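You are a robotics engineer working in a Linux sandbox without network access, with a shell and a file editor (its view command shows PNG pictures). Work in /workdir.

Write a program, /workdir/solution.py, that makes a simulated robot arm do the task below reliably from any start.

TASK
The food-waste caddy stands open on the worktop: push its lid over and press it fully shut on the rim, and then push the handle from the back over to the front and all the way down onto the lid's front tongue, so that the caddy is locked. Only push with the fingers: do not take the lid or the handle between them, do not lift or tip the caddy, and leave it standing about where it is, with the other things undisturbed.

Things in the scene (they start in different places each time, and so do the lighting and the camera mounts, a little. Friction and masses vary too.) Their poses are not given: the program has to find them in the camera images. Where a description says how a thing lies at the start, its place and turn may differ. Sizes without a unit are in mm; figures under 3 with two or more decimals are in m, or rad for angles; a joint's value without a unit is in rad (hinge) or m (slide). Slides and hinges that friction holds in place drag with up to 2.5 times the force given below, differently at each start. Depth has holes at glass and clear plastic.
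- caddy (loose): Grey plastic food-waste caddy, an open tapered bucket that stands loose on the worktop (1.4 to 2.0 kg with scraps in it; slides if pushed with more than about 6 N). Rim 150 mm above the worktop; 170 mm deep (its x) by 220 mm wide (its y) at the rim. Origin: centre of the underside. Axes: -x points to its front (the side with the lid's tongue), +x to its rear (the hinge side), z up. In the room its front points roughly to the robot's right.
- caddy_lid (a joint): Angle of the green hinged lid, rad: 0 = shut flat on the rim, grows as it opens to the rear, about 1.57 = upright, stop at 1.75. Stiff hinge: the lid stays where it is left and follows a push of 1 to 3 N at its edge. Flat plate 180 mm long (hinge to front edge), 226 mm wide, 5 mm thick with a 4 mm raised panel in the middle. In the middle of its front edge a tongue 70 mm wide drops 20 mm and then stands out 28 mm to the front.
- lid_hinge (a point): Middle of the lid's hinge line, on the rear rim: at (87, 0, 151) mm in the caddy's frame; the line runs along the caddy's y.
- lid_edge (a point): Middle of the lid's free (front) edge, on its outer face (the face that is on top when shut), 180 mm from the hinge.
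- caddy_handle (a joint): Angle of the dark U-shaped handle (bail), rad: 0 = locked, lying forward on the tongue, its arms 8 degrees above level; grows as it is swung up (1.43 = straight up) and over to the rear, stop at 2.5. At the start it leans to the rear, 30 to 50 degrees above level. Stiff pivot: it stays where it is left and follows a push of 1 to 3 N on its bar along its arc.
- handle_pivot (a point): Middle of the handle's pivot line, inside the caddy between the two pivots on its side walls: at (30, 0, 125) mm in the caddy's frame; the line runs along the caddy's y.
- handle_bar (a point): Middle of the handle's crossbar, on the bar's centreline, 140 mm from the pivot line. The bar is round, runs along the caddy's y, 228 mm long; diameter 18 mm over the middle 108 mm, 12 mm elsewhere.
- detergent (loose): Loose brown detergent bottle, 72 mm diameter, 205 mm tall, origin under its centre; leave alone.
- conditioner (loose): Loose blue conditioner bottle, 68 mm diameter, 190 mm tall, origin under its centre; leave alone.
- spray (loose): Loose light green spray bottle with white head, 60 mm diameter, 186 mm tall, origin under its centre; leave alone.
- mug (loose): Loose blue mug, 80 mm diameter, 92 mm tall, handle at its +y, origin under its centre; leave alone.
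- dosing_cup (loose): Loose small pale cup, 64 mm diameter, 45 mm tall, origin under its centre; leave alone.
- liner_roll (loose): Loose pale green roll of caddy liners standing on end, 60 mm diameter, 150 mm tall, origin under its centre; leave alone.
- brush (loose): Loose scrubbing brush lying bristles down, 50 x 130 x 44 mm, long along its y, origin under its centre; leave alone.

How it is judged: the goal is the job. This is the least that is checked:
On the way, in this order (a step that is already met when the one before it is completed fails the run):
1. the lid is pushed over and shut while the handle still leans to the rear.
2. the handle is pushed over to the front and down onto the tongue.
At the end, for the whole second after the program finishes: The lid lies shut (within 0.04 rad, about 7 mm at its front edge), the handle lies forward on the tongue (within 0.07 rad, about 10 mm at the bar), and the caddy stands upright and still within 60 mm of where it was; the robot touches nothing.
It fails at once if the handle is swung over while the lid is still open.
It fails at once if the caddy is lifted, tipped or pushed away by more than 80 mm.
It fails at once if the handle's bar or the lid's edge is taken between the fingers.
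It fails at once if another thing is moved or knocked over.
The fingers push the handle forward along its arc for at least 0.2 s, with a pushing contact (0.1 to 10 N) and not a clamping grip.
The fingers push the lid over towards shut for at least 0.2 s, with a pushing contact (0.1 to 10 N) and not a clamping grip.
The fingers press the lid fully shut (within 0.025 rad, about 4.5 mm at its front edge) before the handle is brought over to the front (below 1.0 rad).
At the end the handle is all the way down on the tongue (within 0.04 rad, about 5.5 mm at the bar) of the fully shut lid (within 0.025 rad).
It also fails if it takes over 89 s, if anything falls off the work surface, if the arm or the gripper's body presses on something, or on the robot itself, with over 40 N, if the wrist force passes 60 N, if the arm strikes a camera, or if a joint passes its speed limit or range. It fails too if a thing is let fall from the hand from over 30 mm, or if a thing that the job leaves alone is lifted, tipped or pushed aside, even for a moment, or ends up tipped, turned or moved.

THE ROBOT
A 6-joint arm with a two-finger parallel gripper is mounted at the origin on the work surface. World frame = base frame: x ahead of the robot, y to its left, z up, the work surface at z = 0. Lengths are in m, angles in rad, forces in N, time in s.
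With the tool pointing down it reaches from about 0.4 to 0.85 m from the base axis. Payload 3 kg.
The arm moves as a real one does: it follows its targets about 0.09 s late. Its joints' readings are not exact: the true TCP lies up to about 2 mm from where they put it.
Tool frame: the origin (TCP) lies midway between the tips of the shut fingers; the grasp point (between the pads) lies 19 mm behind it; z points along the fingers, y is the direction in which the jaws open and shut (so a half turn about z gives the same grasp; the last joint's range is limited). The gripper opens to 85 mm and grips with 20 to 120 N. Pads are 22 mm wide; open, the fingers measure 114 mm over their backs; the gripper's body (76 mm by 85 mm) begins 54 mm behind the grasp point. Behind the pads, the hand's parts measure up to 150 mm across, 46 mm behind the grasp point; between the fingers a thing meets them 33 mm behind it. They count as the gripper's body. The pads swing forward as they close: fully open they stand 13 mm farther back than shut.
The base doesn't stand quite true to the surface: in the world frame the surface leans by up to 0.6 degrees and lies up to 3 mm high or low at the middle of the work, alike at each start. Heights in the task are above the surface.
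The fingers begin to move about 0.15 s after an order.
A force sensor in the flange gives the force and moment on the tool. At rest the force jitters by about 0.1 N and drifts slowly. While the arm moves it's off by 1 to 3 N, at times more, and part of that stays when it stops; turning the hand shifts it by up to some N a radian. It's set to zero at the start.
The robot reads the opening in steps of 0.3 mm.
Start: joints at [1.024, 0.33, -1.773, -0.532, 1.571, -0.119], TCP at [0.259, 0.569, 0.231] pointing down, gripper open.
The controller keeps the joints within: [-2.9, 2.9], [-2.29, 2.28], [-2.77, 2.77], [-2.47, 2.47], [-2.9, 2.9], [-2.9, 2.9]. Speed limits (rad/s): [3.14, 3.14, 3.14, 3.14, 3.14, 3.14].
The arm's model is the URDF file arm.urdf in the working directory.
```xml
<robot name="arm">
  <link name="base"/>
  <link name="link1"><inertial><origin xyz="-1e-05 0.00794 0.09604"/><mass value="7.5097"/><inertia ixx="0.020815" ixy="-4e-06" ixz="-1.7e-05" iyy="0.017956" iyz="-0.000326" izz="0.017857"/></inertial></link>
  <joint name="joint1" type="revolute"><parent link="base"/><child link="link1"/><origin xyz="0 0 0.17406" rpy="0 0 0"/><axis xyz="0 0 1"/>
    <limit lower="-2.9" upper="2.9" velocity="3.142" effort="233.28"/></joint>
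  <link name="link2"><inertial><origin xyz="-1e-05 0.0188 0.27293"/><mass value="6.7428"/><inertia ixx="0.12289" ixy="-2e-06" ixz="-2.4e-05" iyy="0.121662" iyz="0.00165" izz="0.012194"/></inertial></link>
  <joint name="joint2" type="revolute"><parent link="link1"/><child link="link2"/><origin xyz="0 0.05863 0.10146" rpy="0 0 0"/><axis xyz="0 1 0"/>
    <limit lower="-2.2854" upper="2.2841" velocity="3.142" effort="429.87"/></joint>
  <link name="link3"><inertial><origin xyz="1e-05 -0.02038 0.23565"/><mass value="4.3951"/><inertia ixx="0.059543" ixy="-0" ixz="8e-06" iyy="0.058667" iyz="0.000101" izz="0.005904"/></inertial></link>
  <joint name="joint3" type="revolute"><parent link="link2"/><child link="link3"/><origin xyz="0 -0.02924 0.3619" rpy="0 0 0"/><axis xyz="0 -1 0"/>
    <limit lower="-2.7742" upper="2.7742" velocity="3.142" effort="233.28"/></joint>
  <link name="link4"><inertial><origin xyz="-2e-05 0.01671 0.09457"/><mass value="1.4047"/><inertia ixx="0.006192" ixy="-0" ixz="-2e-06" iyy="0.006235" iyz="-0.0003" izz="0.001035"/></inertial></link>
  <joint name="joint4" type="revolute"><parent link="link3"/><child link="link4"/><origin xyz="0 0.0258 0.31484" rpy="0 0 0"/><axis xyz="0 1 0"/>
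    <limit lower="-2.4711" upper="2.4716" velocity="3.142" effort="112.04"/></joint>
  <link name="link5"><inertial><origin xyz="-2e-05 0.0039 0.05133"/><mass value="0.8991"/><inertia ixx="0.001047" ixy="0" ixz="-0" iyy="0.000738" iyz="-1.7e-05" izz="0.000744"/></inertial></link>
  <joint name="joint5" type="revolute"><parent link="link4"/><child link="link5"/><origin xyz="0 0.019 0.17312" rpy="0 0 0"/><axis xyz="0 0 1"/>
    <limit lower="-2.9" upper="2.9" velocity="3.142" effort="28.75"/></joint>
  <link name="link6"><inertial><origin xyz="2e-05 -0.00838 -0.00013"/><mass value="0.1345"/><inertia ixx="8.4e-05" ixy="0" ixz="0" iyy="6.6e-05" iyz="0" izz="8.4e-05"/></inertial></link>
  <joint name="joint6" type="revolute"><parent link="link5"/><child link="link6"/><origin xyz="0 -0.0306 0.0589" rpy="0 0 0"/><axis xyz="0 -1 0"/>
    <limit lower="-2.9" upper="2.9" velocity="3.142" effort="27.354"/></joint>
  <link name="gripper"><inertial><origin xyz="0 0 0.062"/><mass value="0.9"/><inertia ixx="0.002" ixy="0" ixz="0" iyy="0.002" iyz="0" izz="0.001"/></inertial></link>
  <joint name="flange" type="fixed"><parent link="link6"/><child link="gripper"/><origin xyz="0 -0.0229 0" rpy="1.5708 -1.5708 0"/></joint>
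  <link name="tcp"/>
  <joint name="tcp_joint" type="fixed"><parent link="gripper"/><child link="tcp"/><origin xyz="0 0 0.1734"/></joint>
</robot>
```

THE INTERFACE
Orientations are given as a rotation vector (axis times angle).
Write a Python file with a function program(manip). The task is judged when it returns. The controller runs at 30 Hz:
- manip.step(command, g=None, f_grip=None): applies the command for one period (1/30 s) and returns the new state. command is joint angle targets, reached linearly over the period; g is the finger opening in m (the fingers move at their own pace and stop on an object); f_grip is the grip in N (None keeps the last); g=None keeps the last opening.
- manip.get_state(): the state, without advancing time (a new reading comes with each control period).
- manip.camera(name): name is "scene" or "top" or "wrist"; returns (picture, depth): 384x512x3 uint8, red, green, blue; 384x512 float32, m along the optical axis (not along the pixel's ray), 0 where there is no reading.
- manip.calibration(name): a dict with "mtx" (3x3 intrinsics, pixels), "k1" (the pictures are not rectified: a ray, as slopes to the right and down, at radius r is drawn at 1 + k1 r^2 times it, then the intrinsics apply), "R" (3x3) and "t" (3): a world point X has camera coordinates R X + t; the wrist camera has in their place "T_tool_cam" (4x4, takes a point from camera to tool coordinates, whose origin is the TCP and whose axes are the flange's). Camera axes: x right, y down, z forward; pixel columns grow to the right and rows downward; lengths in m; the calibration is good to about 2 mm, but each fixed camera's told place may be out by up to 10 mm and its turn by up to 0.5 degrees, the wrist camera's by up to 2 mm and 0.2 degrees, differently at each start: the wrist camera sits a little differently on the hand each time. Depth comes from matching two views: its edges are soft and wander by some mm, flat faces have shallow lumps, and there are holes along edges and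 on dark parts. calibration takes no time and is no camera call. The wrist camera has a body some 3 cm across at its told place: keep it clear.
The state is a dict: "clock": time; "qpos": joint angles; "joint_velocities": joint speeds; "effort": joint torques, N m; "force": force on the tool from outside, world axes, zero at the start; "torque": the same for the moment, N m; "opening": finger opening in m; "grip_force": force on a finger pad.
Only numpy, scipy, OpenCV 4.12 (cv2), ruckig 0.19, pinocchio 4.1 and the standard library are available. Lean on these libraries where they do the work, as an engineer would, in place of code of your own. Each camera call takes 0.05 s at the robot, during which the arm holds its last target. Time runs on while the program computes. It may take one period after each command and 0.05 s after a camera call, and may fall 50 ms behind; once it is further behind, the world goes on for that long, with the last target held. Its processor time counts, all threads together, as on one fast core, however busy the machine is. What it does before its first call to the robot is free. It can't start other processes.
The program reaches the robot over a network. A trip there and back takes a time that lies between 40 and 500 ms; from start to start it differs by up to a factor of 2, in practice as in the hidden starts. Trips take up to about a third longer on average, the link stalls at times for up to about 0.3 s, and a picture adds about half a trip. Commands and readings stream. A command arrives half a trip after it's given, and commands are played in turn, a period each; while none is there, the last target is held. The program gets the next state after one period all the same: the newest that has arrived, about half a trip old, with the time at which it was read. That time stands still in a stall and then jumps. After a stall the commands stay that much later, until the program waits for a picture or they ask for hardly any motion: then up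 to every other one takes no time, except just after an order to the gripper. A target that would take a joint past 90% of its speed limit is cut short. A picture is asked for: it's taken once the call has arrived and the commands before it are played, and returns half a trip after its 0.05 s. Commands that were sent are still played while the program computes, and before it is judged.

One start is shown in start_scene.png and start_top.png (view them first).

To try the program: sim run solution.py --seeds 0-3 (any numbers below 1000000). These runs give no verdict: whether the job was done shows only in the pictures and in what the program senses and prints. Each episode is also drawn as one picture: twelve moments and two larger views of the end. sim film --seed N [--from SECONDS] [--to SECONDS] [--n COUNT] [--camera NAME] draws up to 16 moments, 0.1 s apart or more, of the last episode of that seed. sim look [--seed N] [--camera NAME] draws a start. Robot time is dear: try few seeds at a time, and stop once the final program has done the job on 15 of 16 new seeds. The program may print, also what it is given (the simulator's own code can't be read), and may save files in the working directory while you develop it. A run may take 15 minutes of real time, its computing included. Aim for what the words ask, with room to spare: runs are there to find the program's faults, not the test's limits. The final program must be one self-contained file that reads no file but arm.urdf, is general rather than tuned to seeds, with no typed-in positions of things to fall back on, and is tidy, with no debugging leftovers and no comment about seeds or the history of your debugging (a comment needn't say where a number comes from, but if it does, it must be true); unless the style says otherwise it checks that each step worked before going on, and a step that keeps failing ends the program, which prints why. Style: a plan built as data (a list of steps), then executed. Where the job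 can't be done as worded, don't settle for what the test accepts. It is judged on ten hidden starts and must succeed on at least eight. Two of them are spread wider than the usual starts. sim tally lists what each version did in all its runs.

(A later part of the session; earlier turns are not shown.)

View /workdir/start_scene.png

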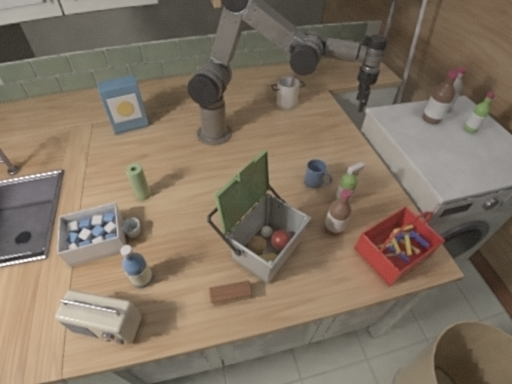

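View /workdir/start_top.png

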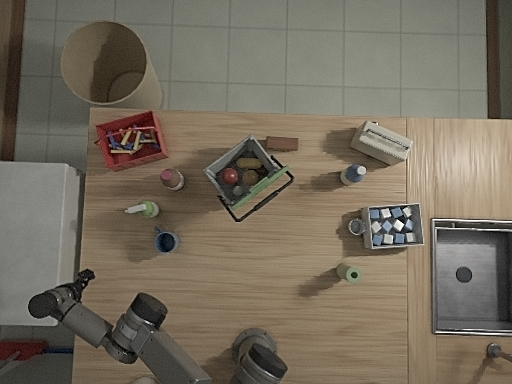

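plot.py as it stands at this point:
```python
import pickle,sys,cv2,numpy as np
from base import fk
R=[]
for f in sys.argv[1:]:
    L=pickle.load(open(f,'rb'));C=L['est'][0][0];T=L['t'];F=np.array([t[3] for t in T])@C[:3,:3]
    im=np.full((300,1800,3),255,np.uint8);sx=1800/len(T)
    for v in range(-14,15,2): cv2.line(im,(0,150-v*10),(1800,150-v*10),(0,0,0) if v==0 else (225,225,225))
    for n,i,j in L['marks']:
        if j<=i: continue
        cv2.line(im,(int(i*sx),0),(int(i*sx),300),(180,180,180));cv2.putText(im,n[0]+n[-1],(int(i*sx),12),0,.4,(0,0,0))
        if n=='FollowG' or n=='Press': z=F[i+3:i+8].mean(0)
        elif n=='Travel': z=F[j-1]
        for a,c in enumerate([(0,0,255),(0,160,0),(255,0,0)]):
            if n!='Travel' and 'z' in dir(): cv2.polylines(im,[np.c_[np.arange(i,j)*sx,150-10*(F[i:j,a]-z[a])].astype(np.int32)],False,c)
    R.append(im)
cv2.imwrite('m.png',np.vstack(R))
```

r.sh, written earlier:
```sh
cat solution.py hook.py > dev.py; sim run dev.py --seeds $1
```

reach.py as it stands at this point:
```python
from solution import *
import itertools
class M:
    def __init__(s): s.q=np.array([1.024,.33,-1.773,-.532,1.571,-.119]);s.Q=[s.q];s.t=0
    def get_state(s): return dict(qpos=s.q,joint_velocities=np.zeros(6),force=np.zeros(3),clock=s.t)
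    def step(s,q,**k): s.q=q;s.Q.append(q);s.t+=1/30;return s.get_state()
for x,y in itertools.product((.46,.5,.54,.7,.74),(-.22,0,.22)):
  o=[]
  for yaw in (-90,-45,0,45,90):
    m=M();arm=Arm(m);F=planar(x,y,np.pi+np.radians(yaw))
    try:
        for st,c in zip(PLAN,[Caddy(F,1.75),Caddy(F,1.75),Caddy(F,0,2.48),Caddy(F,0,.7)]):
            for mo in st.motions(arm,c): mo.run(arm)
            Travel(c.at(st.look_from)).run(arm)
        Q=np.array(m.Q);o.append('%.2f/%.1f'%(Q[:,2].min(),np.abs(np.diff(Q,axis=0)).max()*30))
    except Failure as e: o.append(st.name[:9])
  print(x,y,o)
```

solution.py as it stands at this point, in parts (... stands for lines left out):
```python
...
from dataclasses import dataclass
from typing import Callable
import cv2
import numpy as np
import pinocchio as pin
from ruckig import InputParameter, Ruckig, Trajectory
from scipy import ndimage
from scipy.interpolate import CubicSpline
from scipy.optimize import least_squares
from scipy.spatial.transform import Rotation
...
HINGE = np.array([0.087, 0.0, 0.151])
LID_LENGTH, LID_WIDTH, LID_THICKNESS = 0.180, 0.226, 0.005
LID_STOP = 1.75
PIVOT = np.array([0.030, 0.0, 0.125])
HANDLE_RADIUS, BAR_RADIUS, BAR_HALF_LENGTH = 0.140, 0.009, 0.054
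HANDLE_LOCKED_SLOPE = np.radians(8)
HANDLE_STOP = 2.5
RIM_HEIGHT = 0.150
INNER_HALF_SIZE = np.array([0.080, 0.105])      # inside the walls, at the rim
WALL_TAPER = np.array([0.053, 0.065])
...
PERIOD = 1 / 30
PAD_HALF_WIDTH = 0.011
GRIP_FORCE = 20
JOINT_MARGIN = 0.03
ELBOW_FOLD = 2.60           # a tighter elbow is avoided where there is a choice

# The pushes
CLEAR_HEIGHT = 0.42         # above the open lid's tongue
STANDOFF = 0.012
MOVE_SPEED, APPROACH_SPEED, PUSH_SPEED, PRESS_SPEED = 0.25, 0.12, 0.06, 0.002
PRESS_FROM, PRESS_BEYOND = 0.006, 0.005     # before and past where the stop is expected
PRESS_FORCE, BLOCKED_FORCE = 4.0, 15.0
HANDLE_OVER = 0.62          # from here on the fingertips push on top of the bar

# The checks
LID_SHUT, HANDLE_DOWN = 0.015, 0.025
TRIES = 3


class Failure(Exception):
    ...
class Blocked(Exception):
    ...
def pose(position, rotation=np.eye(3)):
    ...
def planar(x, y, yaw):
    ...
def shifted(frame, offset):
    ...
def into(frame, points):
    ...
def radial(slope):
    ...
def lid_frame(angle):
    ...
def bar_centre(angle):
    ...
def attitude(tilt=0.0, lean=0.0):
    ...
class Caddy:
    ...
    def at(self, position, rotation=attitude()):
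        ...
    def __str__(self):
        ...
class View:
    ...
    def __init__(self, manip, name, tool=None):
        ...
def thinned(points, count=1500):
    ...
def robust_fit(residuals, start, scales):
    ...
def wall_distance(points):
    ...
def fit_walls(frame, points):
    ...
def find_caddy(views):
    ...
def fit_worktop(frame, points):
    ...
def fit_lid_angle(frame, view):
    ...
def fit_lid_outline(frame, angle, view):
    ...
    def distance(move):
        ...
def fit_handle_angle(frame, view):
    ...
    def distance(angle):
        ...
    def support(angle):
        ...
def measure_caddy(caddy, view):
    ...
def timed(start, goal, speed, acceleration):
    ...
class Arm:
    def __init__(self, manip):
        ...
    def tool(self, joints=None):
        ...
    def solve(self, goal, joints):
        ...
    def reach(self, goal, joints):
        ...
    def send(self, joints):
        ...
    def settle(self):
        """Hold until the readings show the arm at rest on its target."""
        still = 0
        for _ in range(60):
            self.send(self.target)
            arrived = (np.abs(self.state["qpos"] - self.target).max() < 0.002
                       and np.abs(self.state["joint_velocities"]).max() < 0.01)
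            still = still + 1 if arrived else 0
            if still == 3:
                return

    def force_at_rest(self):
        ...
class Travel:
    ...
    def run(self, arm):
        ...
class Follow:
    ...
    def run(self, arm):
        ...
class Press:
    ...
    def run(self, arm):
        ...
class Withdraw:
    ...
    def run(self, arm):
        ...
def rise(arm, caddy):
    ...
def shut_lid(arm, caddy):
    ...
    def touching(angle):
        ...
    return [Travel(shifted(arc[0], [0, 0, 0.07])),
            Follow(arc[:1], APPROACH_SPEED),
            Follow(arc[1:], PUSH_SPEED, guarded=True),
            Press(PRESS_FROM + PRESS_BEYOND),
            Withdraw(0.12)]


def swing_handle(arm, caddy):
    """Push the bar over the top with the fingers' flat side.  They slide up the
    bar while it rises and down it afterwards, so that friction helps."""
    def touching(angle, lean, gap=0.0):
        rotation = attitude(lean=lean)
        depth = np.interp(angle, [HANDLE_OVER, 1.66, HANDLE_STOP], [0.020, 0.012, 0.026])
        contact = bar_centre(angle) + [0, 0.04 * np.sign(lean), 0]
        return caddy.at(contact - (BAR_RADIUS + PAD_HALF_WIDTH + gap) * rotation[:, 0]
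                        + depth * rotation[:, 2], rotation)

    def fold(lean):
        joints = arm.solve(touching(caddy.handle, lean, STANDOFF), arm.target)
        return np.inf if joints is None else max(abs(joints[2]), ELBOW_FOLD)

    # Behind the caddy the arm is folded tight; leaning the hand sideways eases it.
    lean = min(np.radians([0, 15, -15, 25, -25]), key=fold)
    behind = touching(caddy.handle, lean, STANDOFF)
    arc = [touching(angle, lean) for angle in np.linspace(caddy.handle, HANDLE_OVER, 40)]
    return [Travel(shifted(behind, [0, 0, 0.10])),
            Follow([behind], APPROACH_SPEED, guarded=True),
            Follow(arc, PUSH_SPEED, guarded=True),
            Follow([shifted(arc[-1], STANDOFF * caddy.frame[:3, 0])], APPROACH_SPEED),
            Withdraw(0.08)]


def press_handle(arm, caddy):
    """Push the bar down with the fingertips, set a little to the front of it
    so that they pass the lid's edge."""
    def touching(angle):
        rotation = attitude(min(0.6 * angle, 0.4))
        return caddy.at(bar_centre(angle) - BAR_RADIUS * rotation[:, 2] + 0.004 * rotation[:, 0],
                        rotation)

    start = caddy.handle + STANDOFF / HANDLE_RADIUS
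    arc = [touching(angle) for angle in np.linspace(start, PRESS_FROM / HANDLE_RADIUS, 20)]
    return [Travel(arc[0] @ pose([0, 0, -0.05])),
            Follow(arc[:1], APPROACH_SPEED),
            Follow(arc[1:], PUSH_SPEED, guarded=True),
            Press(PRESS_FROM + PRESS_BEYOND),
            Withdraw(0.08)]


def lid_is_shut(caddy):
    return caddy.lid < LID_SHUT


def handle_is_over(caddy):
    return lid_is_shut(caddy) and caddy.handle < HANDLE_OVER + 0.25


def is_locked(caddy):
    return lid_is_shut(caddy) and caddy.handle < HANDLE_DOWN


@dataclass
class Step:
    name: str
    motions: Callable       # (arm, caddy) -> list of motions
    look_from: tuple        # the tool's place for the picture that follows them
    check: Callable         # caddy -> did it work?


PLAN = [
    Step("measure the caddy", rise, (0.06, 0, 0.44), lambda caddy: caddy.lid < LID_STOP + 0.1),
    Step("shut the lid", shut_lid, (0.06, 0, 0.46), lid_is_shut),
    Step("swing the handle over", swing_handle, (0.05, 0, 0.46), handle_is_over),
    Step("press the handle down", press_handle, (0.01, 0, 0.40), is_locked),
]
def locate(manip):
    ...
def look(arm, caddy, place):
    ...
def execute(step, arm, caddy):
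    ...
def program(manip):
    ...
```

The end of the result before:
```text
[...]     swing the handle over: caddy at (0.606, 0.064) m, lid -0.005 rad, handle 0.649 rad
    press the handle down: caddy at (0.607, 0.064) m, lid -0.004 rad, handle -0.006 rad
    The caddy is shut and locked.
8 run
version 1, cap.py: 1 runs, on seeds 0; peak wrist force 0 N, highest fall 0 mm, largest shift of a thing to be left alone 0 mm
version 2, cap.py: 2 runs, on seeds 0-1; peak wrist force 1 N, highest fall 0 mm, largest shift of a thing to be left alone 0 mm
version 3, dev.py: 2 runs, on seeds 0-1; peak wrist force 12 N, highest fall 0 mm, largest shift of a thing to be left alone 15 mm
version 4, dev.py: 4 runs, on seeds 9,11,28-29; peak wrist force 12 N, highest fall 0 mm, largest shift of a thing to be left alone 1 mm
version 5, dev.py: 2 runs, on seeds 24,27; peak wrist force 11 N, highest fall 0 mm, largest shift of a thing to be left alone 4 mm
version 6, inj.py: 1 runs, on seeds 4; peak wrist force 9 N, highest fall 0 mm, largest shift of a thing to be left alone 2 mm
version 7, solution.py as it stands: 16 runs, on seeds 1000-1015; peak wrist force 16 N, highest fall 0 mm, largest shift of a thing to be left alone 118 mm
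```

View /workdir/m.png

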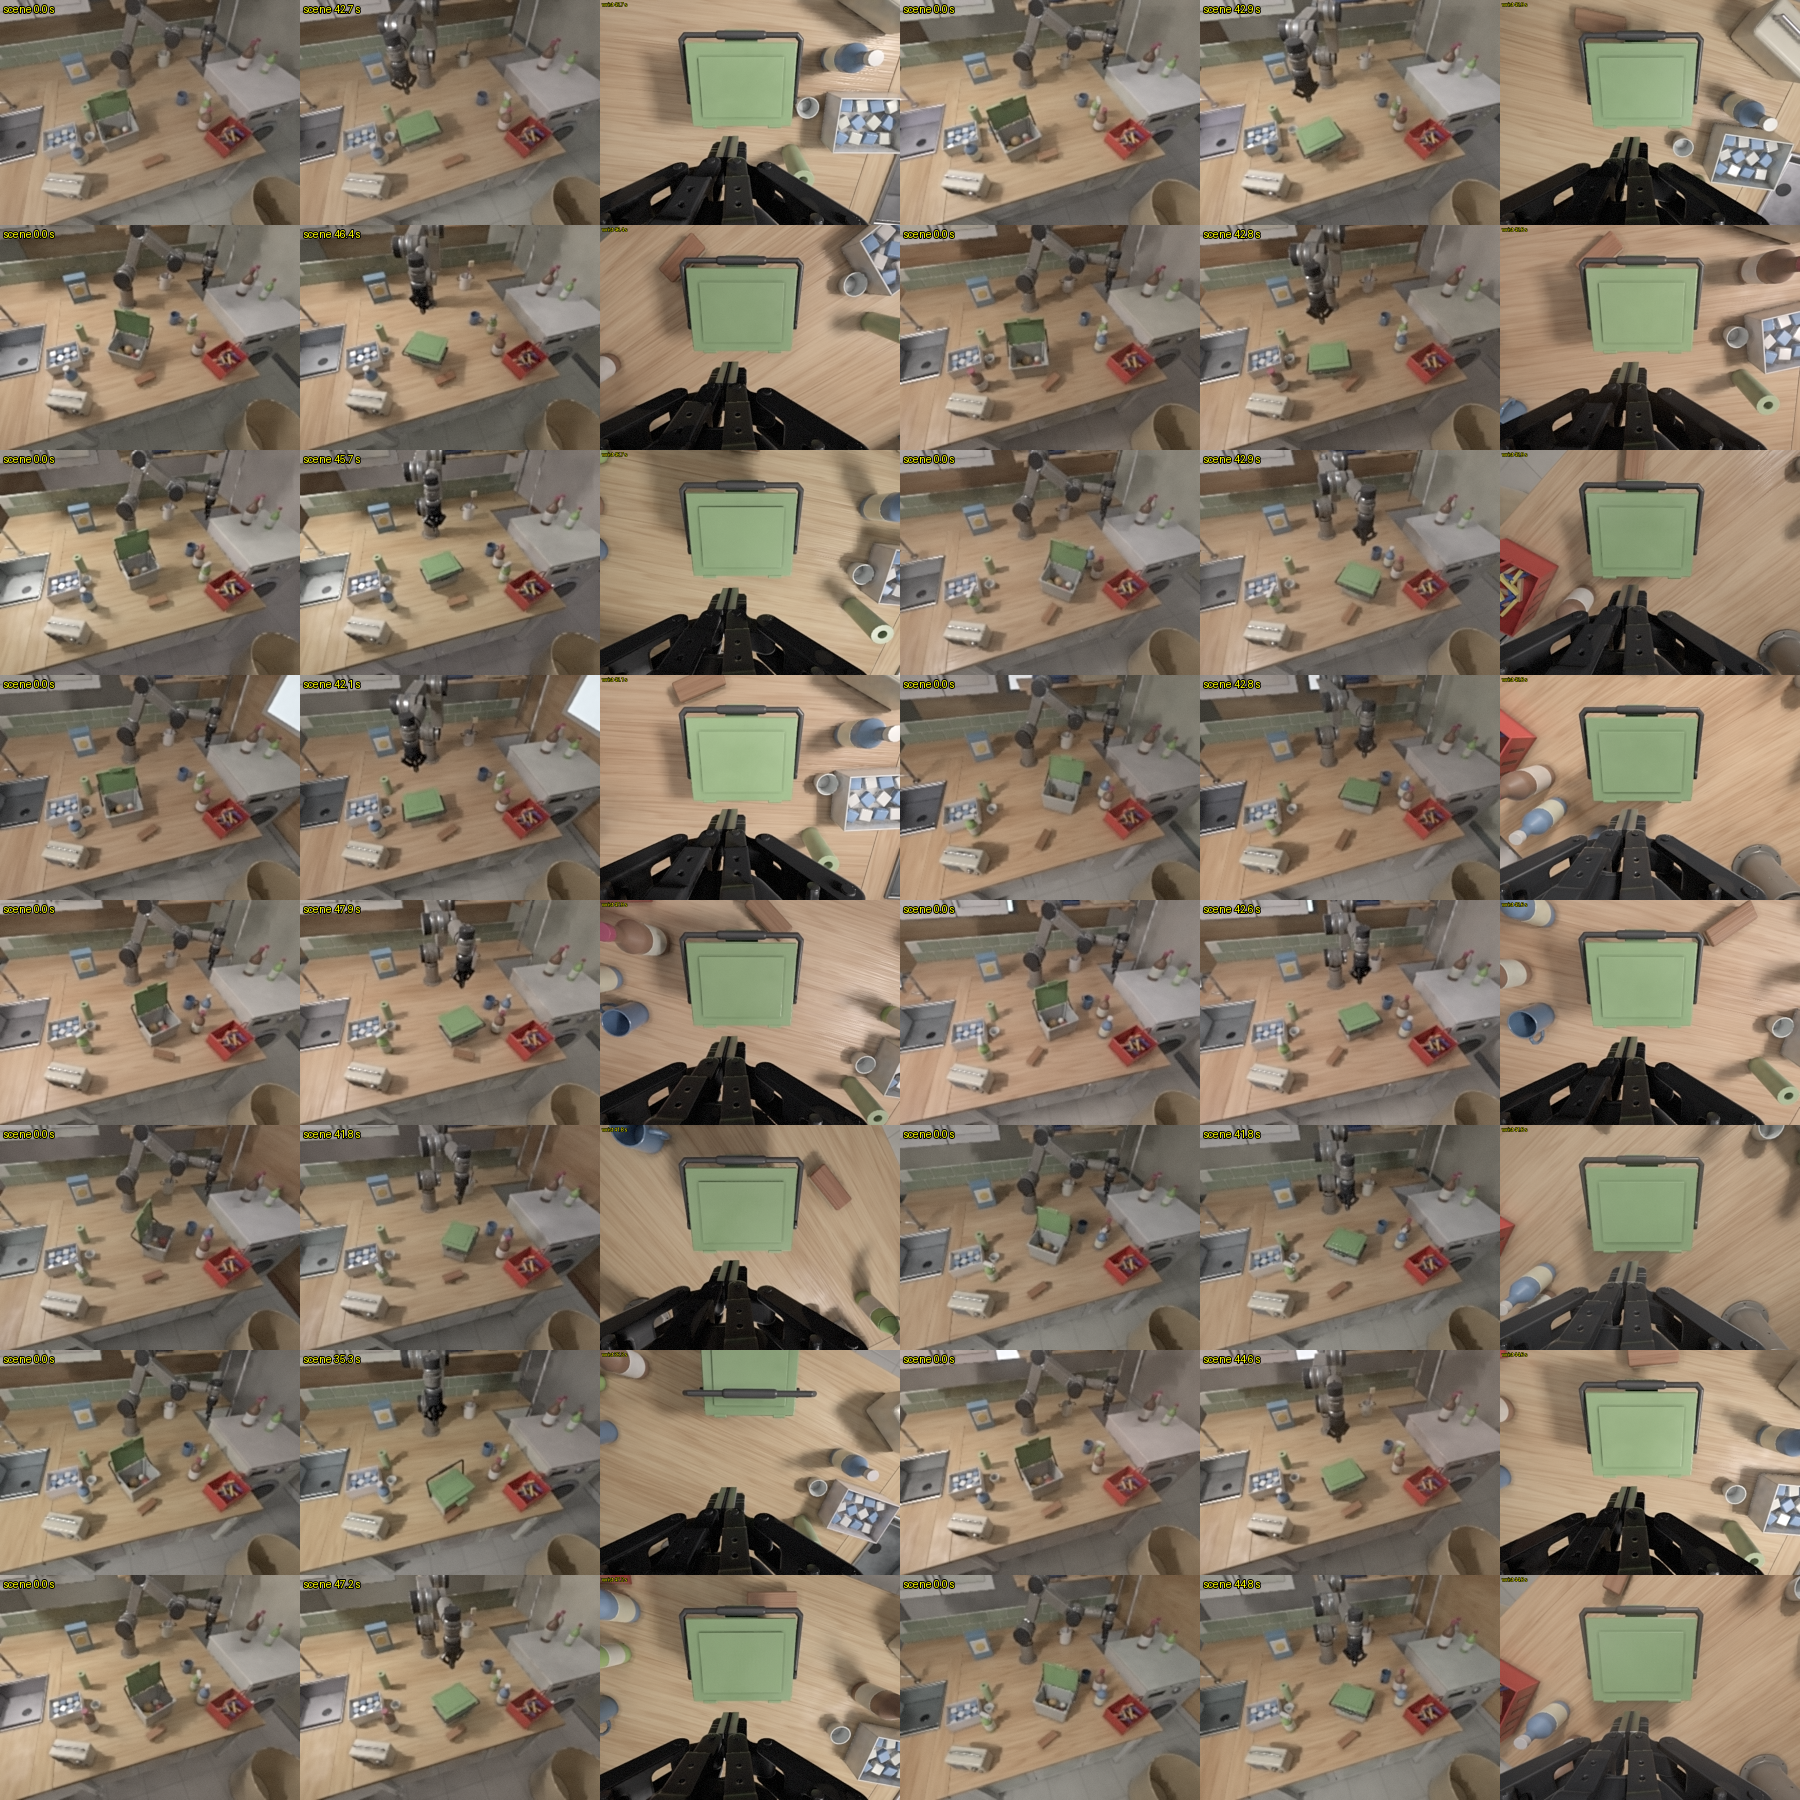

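```bash
cd /workdir; sim film --seed 1012 --from 23 --to 30.5 --n 16 --camera scene; sim film --seed 1012 --from 23 --to 30.5 --n 16 --camera wrist;  cp pics/$(ls -t pics|sed -n 1p) m2.png;  cp pics/$(ls -t pics|sed -n 2p) m3.png; sh r.sh 1012;  python3 plot.py $(ls data/r*|tail -1)
```

View /workdir/m2.png

View /workdir/m3.png

View /workdir/m.png

```text
picture: /workdir/pics/part_2_1012.png
picture: /workdir/pics/part_3_1012.png
seed 1012: ran (35.28 s, 0.67 s of it while the program computed)
  peaks (forces smoothed over 0.04 s; joint_speed as a share of its limit): {'wrist_N': 9.91, 'joint_speed': 0.32}
  printed:
       at 3.9 s [ 0.6151 -0.0376  0.0018] yaw 25.4
    measure the caddy: caddy at (0.615, -0.038) m, lid 1.649 rad, handle not seen
       at 19.1 s [ 0.6158 -0.0382  0.0023] yaw 25.2
    shut the lid: caddy at (0.616, -0.038) m, lid -0.005 rad, handle 2.365 rad
    Stopped: the wrist camera cannot make out the caddy
    data/r1799220255530.pkl min q3 -2.32
seed 1012 drawn, picture: /workdir/pics/film_29_1012.png
1 run
```

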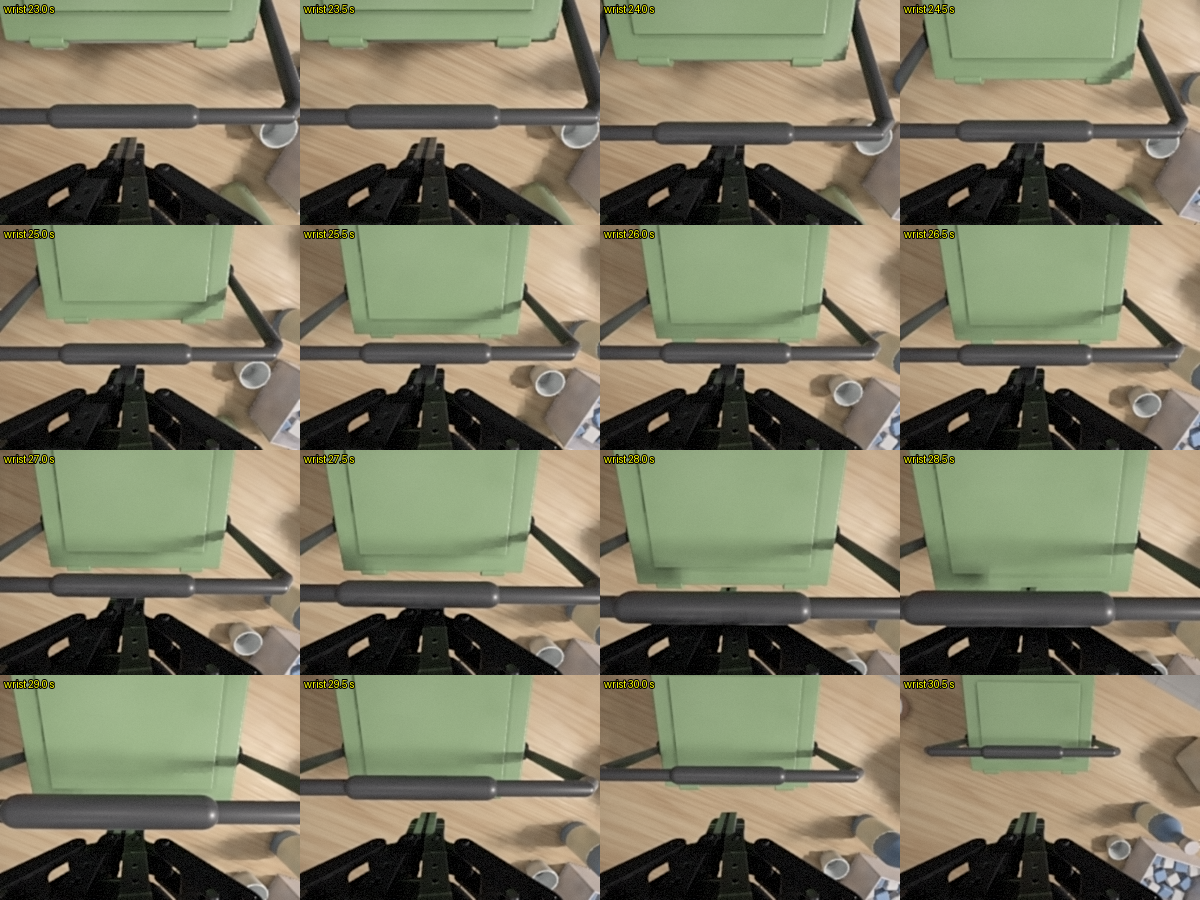

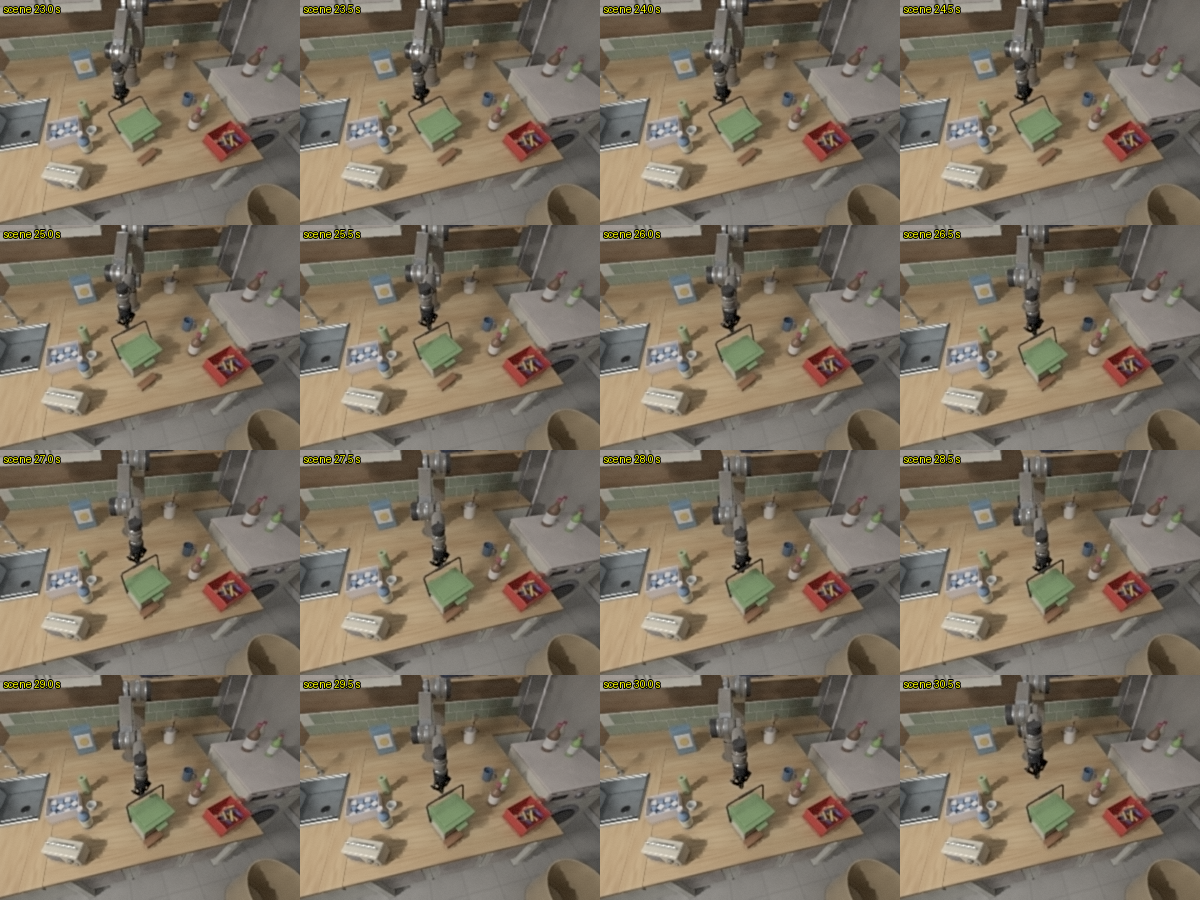

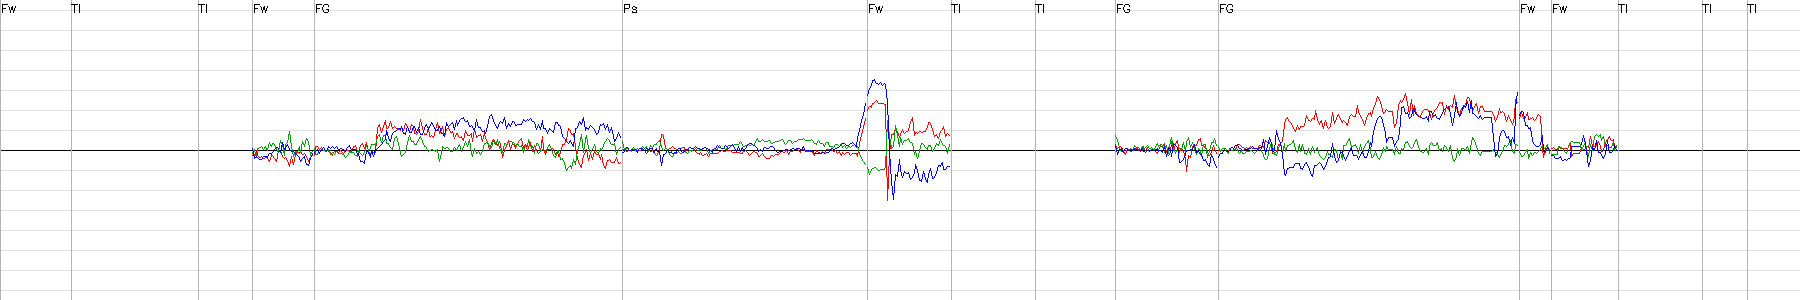

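```bash
cd /workdir; python3 - <<'E'
s=open('solution.py').read()
def rep(a,b):
    global s
    assert s.count(a)==1,a
    s=s.replace(a,b)
rep('''        depth = np.interp(angle, [HANDLE_OVER, 1.66, HANDLE_STOP], [0.020, 0.012, 0.026])
        contact = bar_centre(angle) + [0, 0.04 * np.sign(lean), 0]
        return caddy.at(contact - (BAR_RADIUS + PAD_HALF_WIDTH + gap) * rotation[:, 0]
''','''        depth = np.interp(angle, [HANDLE_OVER, HANDLE_CREST, max(caddy.handle, 2.1)],
                          [0.030, 0.008, 0.032])
        return caddy.at(bar_centre(angle) - (BAR_RADIUS + PAD_HALF_WIDTH + gap) * rotation[:, 0]
''')
rep('''HANDLE_OVER = 0.62 ''','''SWING_SPEED = 0.06
HANDLE_CREST = 1.64
HANDLE_OVER = 0.62 ''')
rep('Follow(arc, PUSH_SPEED, guarded=True)','Follow(arc, SWING_SPEED, guarded=True)')
open('solution.py','w').write(s)
E
for v in 0.06 0.2; do (cat solution.py hook.py; echo "SWING_SPEED=$v; del PLAN[3]") > dev.py; sim run dev.py --seeds 1012; done; python3 plot.py $(ls data/r*|tail -2)
```

View /workdir/m.png

```text
seed 1012: ran (33.3 s, 0.42 s of it while the program computed)
  peaks (forces smoothed over 0.04 s; joint_speed as a share of its limit): {'wrist_N': 9.91, 'joint_speed': 0.32}
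  printed:
       at 3.9 s [ 0.6151 -0.0376  0.0018] yaw 25.4
    measure the caddy: caddy at (0.615, -0.038) m, lid 1.649 rad, handle not seen
       at 19.1 s [ 0.6158 -0.0382  0.0023] yaw 25.2
    shut the lid: caddy at (0.616, -0.038) m, lid -0.005 rad, handle 2.365 rad
       at 31.6 s [ 0.6185 -0.0361  0.0023] yaw 25.1
    swing the handle over: caddy at (0.619, -0.036) m, lid -0.004 rad, handle 0.658 rad
    The caddy is shut and locked.
    data/r1799220388943.pkl min q3 -2.33
seed 1012 drawn, picture: /workdir/pics/film_30_1012.png
1 run
seed 1012: ran (30.22 s, 0.52 s of it while the program computed)
  peaks (forces smoothed over 0.04 s; joint_speed as a share of its limit): {'wrist_N': 9.66, 'joint_speed': 0.32}
  printed:
       at 4.0 s [ 0.6151 -0.0373  0.0019] yaw 25.1
    measure the caddy: caddy at (0.615, -0.037) m, lid 1.652 rad, handle not seen
       at 19.3 s [ 0.6159 -0.0382  0.0022] yaw 25.3
    shut the lid: caddy at (0.616, -0.038) m, lid -0.006 rad, handle 2.364 rad
       at 28.6 s [ 0.6202 -0.0364  0.0026] yaw 25.6
    swing the handle over: caddy at (0.620, -0.036) m, lid -0.004 rad, handle 0.683 rad
    The caddy is shut and locked.
    data/r1799220428513.pkl min q3 -2.33
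seed 1012 drawn, picture: /workdir/pics/film_31_1012.png
1 run
```

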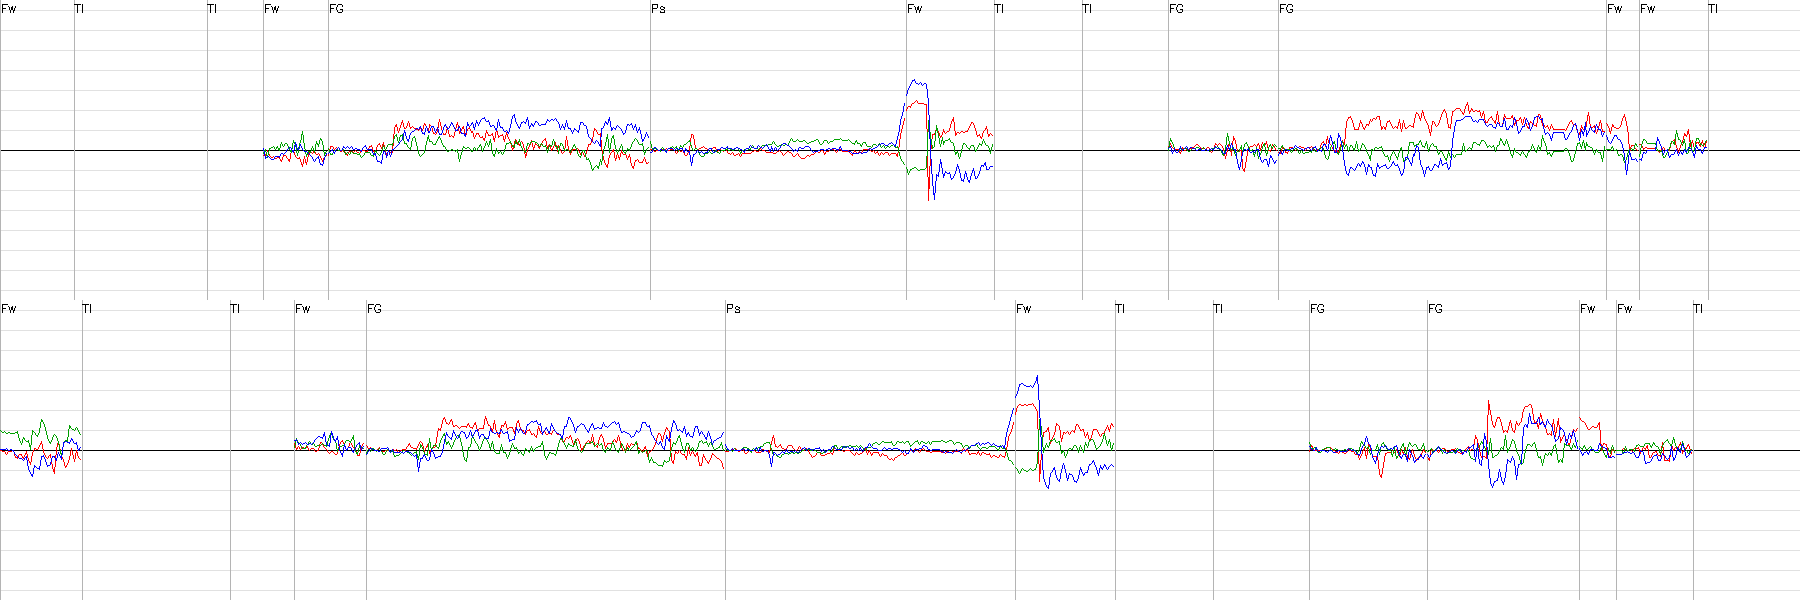

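```bash
cd /workdir; python3 - <<'E'
s=open('solution.py').read()
def rep(a,b):
    global s
    assert s.count(a)==1,a
    s=s.replace(a,b)
i=s.index('def swing_handle');j=s.index('def press_handle')
s=s[:i]+'''def push_bar(arm, caddy, goal, depths):
    """Push the bar from behind to the angle `goal` with the fingers' flat side,
    their tips going from one of `depths` below its centre to the other."""
    def touching(share, lean, gap=0.0):
        rotation = attitude(lean=lean)
        centre = bar_centre(np.interp(share, [0, 1], [caddy.handle, goal]))
        return caddy.at(centre - (BAR_RADIUS + PAD_HALF_WIDTH + gap) * rotation[:, 0]
                        + np.interp(share, [0, 1], depths) * rotation[:, 2], rotation)

    def fold(lean):
        joints = arm.solve(touching(0, lean, STANDOFF), arm.target)
        return np.inf if joints is None else max(abs(joints[2]), ELBOW_FOLD)

    # Behind the caddy the arm is folded tight; leaning the hand sideways eases it.
    lean = min(np.radians([0, 15, -15, 25, -25]), key=fold)
    behind = touching(0, lean, STANDOFF)
    return [Travel(shifted(behind, [0, 0, 0.09])),
            Follow([behind], APPROACH_SPEED, guarded=True),
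            Follow([touching(share, lean) for share in np.linspace(0, 1, 25)],
                   PUSH_SPEED, guarded=True),
            Follow([touching(1, lean, STANDOFF)], APPROACH_SPEED),
            Withdraw(0.06)]


def raise_handle(arm, caddy):
    """The fingers rise faster than the bar, so that their friction lifts it;
    a level push would slide the caddy instead."""
    return push_bar(arm, caddy, HANDLE_CREST, (0.032, 0.008))


def swing_handle(arm, caddy):
    """Over the top the fingers slide down the bar, which holds the caddy down."""
    return push_bar(arm, caddy, HANDLE_OVER, (0.010, 0.030))


'''+s[j:]
rep('''SWING_SPEED = 0.06
HANDLE_CREST = 1.64
''','''HANDLE_CREST = 1.63         # from here on, pushing down helps more than lifting
''')
rep('''def handle_is_over(''','''def handle_is_up(caddy):
    return lid_is_shut(caddy) and caddy.handle < HANDLE_CREST + 0.07


def handle_is_over(''')
rep('''    Step("swing the handle over"''','''    Step("raise the handle", raise_handle, (0.06, 0, 0.46), handle_is_up),
    Step("swing the handle over"''')
rep('''    still = 0
        for _ in range(60):''','''    still = 0
        for _ in range(60):''')
open('solution.py','w').write(s)
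E
sed -i 's/Caddy(F,0,2.48),Caddy/Caddy(F,0,2.48),Caddy(F,0,1.7),Caddy/; s/(.46,.5,.54,.7,.74)/(.46,.5,.7)/' reach.py; python3 reach.py; sh r.sh 1012,1002,1004,0; python3 plot.py $(ls data/r*|tail -4)
```

View /workdir/m.png

```text
0.46 -0.22 ['-2.39/1.0', '-2.60/1.0', '-2.49/1.0', '-2.34/1.0', '-2.37/1.0']
0.46 0 ['-2.41/1.0', '-2.46/1.0', '-2.68/1.0', '-2.43/1.0', '-2.41/1.0']
0.46 0.22 ['-2.38/1.0', '-2.34/1.0', '-2.54/1.0', '-2.54/1.0', '-2.39/1.0']
0.5 -0.22 ['-2.27/1.0', '-2.50/1.0', '-2.43/1.0', '-2.25/1.0', '-2.25/1.0']
0.5 0 ['-2.29/1.0', '-2.59/1.0', '-2.65/1.0', '-2.59/1.0', '-2.29/1.0']
0.5 0.22 ['-2.26/1.0', '-2.25/1.0', '-2.47/1.0', '-2.45/1.0', '-2.27/1.0']
0.7 -0.22 ['-1.77/1.0', '-2.03/1.0', '-2.08/1.0', '-1.77/1.0', '-1.77/1.0']
0.7 0 ['-1.77/1.0', '-2.00/1.0', '-2.23/1.0', '-2.00/1.0', '-1.77/1.0']
0.7 0.22 ['-1.77/1.0', '-1.77/1.0', '-2.08/1.0', '-2.03/1.0', '-1.77/1.0']
seed 1012: ran (62.06 s, 0.88 s of it while the program computed)
  peaks (forces smoothed over 0.04 s; joint_speed as a share of its limit): {'wrist_N': 9.91, 'joint_speed': 0.32}
  printed:
       at 3.9 s [ 0.6151 -0.0376  0.0018] yaw 25.4
    measure the caddy: caddy at (0.615, -0.038) m, lid 1.649 rad, handle not seen
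       at 19.1 s [ 0.6158 -0.0382  0.0023] yaw 25.2
    shut the lid: caddy at (0.616, -0.038) m, lid -0.005 rad, handle 2.365 rad
       at 29.0 s [ 0.6297 -0.0308  0.0021] yaw 24.7
    raise the handle: caddy at (0.630, -0.031) m, lid -0.005 rad, handle 1.744 rad
       at 37.2 s [ 0.6165 -0.0363  0.0021] yaw 24.8
    raise the handle: caddy at (0.616, -0.036) m, lid -0.005 rad, handle 1.554 rad
       at 47.2 s [ 0.616  -0.0369  0.0023] yaw 25.1
    swing the handle over: caddy at (0.616, -0.037) m, lid -0.003 rad, handle 0.628 rad
       at 60.4 s [ 0.6166 -0.0378  0.0024] yaw 25.2
    press the handle down: caddy at (0.617, -0.038) m, lid -0.005 rad, handle -0.007 rad
    The caddy is shut and locked.
    data/r1799220696362.pkl min q3 -2.33
seed 1002: ran (61.83 s, 0.92 s of it while the program computed)
  peaks (forces smoothed over 0.04 s; joint_speed as a share of its limit): {'wrist_N': 9.56, 'joint_speed': 0.32}
  printed:
       at 3.9 s [ 0.5777 -0.0992  0.0013] yaw -34.0
    measure the caddy: caddy at (0.578, -0.099) m, lid 1.637 rad, handle not seen
       at 19.0 s [ 0.5784 -0.0989  0.0019] yaw -34.1
    shut the lid: caddy at (0.578, -0.099) m, lid -0.003 rad, handle 2.325 rad
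       at 28.7 s [ 0.5909 -0.1078  0.0016] yaw -34.0
    raise the handle: caddy at (0.591, -0.108) m, lid -0.004 rad, handle 1.741 rad
       at 36.9 s [ 0.5793 -0.1009  0.0018] yaw -33.9
    raise the handle: caddy at (0.579, -0.101) m, lid -0.003 rad, handle 1.554 rad
       at 46.7 s [ 0.5787 -0.1003  0.0019] yaw -33.7
    swing the handle over: caddy at (0.579, -0.100) m, lid -0.004 rad, handle 0.624 rad
       at 60.1 s [ 0.5798 -0.1006  0.0021] yaw -33.9
    press the handle down: caddy at (0.580, -0.101) m, lid -0.002 rad, handle -0.006 rad
    The caddy is shut and locked.
    data/r1799220691826.pkl min q3 -2.42
seed 1004: ran (61.23 s, 0.88 s of it while the program computed)
  peaks (forces smoothed over 0.04 s; joint_speed as a share of its limit): {'wrist_N': 10.89, 'joint_speed': 0.32}
  printed:
       at 3.9 s [ 0.5249 -0.0192  0.0016] yaw 10.6
    measure the caddy: caddy at (0.525, -0.019) m, lid 1.673 rad, handle not seen
       at 18.9 s [ 0.5258 -0.0203  0.0021] yaw 10.7
    shut the lid: caddy at (0.526, -0.020) m, lid -0.002 rad, handle 2.414 rad
       at 28.6 s [ 0.5394 -0.017   0.0019] yaw 10.6
    raise the handle: caddy at (0.539, -0.017) m, lid -0.002 rad, handle 1.732 rad
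       at 36.7 s [ 0.5268 -0.0193  0.002 ] yaw 10.7
    raise the handle: caddy at (0.527, -0.019) m, lid -0.002 rad, handle 1.563 rad
       at 46.6 s [ 0.5261 -0.0195  0.0022] yaw 10.7
    swing the handle over: caddy at (0.526, -0.020) m, lid -0.002 rad, handle 0.635 rad
       at 59.4 s [ 0.5269 -0.0195  0.0023] yaw 10.7
    press the handle down: caddy at (0.527, -0.020) m, lid -0.002 rad, handle -0.004 rad
    The caddy is shut and locked.
    data/r1799220695877.pkl min q3 -2.52
seed 0: ran (61.43 s, 0.92 s of it while the program computed)
  peaks (forces smoothed over 0.04 s; joint_speed as a share of its limit): {'wrist_N': 12.02, 'joint_speed': 0.32}
  printed:
       at 3.7 s [0.5299 0.0468 0.0012] yaw -30.7
    measure the caddy: caddy at (0.530, 0.047) m, lid 1.692 rad, handle not seen
       at 18.6 s [0.5305 0.047  0.0015] yaw -30.5
    shut the lid: caddy at (0.531, 0.047) m, lid -0.002 rad, handle 2.437 rad
       at 28.8 s [0.5437 0.039  0.0013] yaw -30.8
    raise the handle: caddy at (0.544, 0.039) m, lid -0.002 rad, handle 1.737 rad
       at 37.1 s [0.5309 0.0462 0.0014] yaw -30.5
    raise the handle: caddy at (0.531, 0.046) m, lid -0.002 rad, handle 1.551 rad
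       at 47.1 s [0.5302 0.0469 0.0016] yaw -30.4
    swing the handle over: caddy at (0.530, 0.047) m, lid 0.000 rad, handle 0.629 rad
       at 59.8 s [0.5314 0.0468 0.0017] yaw -30.5
    press the handle down: caddy at (0.531, 0.047) m, lid -0.003 rad, handle -0.006 rad
    The caddy is shut and locked.
    data/r1799220694203.pkl min q3 -2.55
seed 0 drawn, picture: /workdir/pics/film_35_0.png
seed 1002 drawn, picture: /workdir/pics/film_35_1002.png
seed 1004 drawn, picture: /workdir/pics/film_35_1004.png
seed 1012 drawn, picture: /workdir/pics/film_35_1012.png
4 run
```

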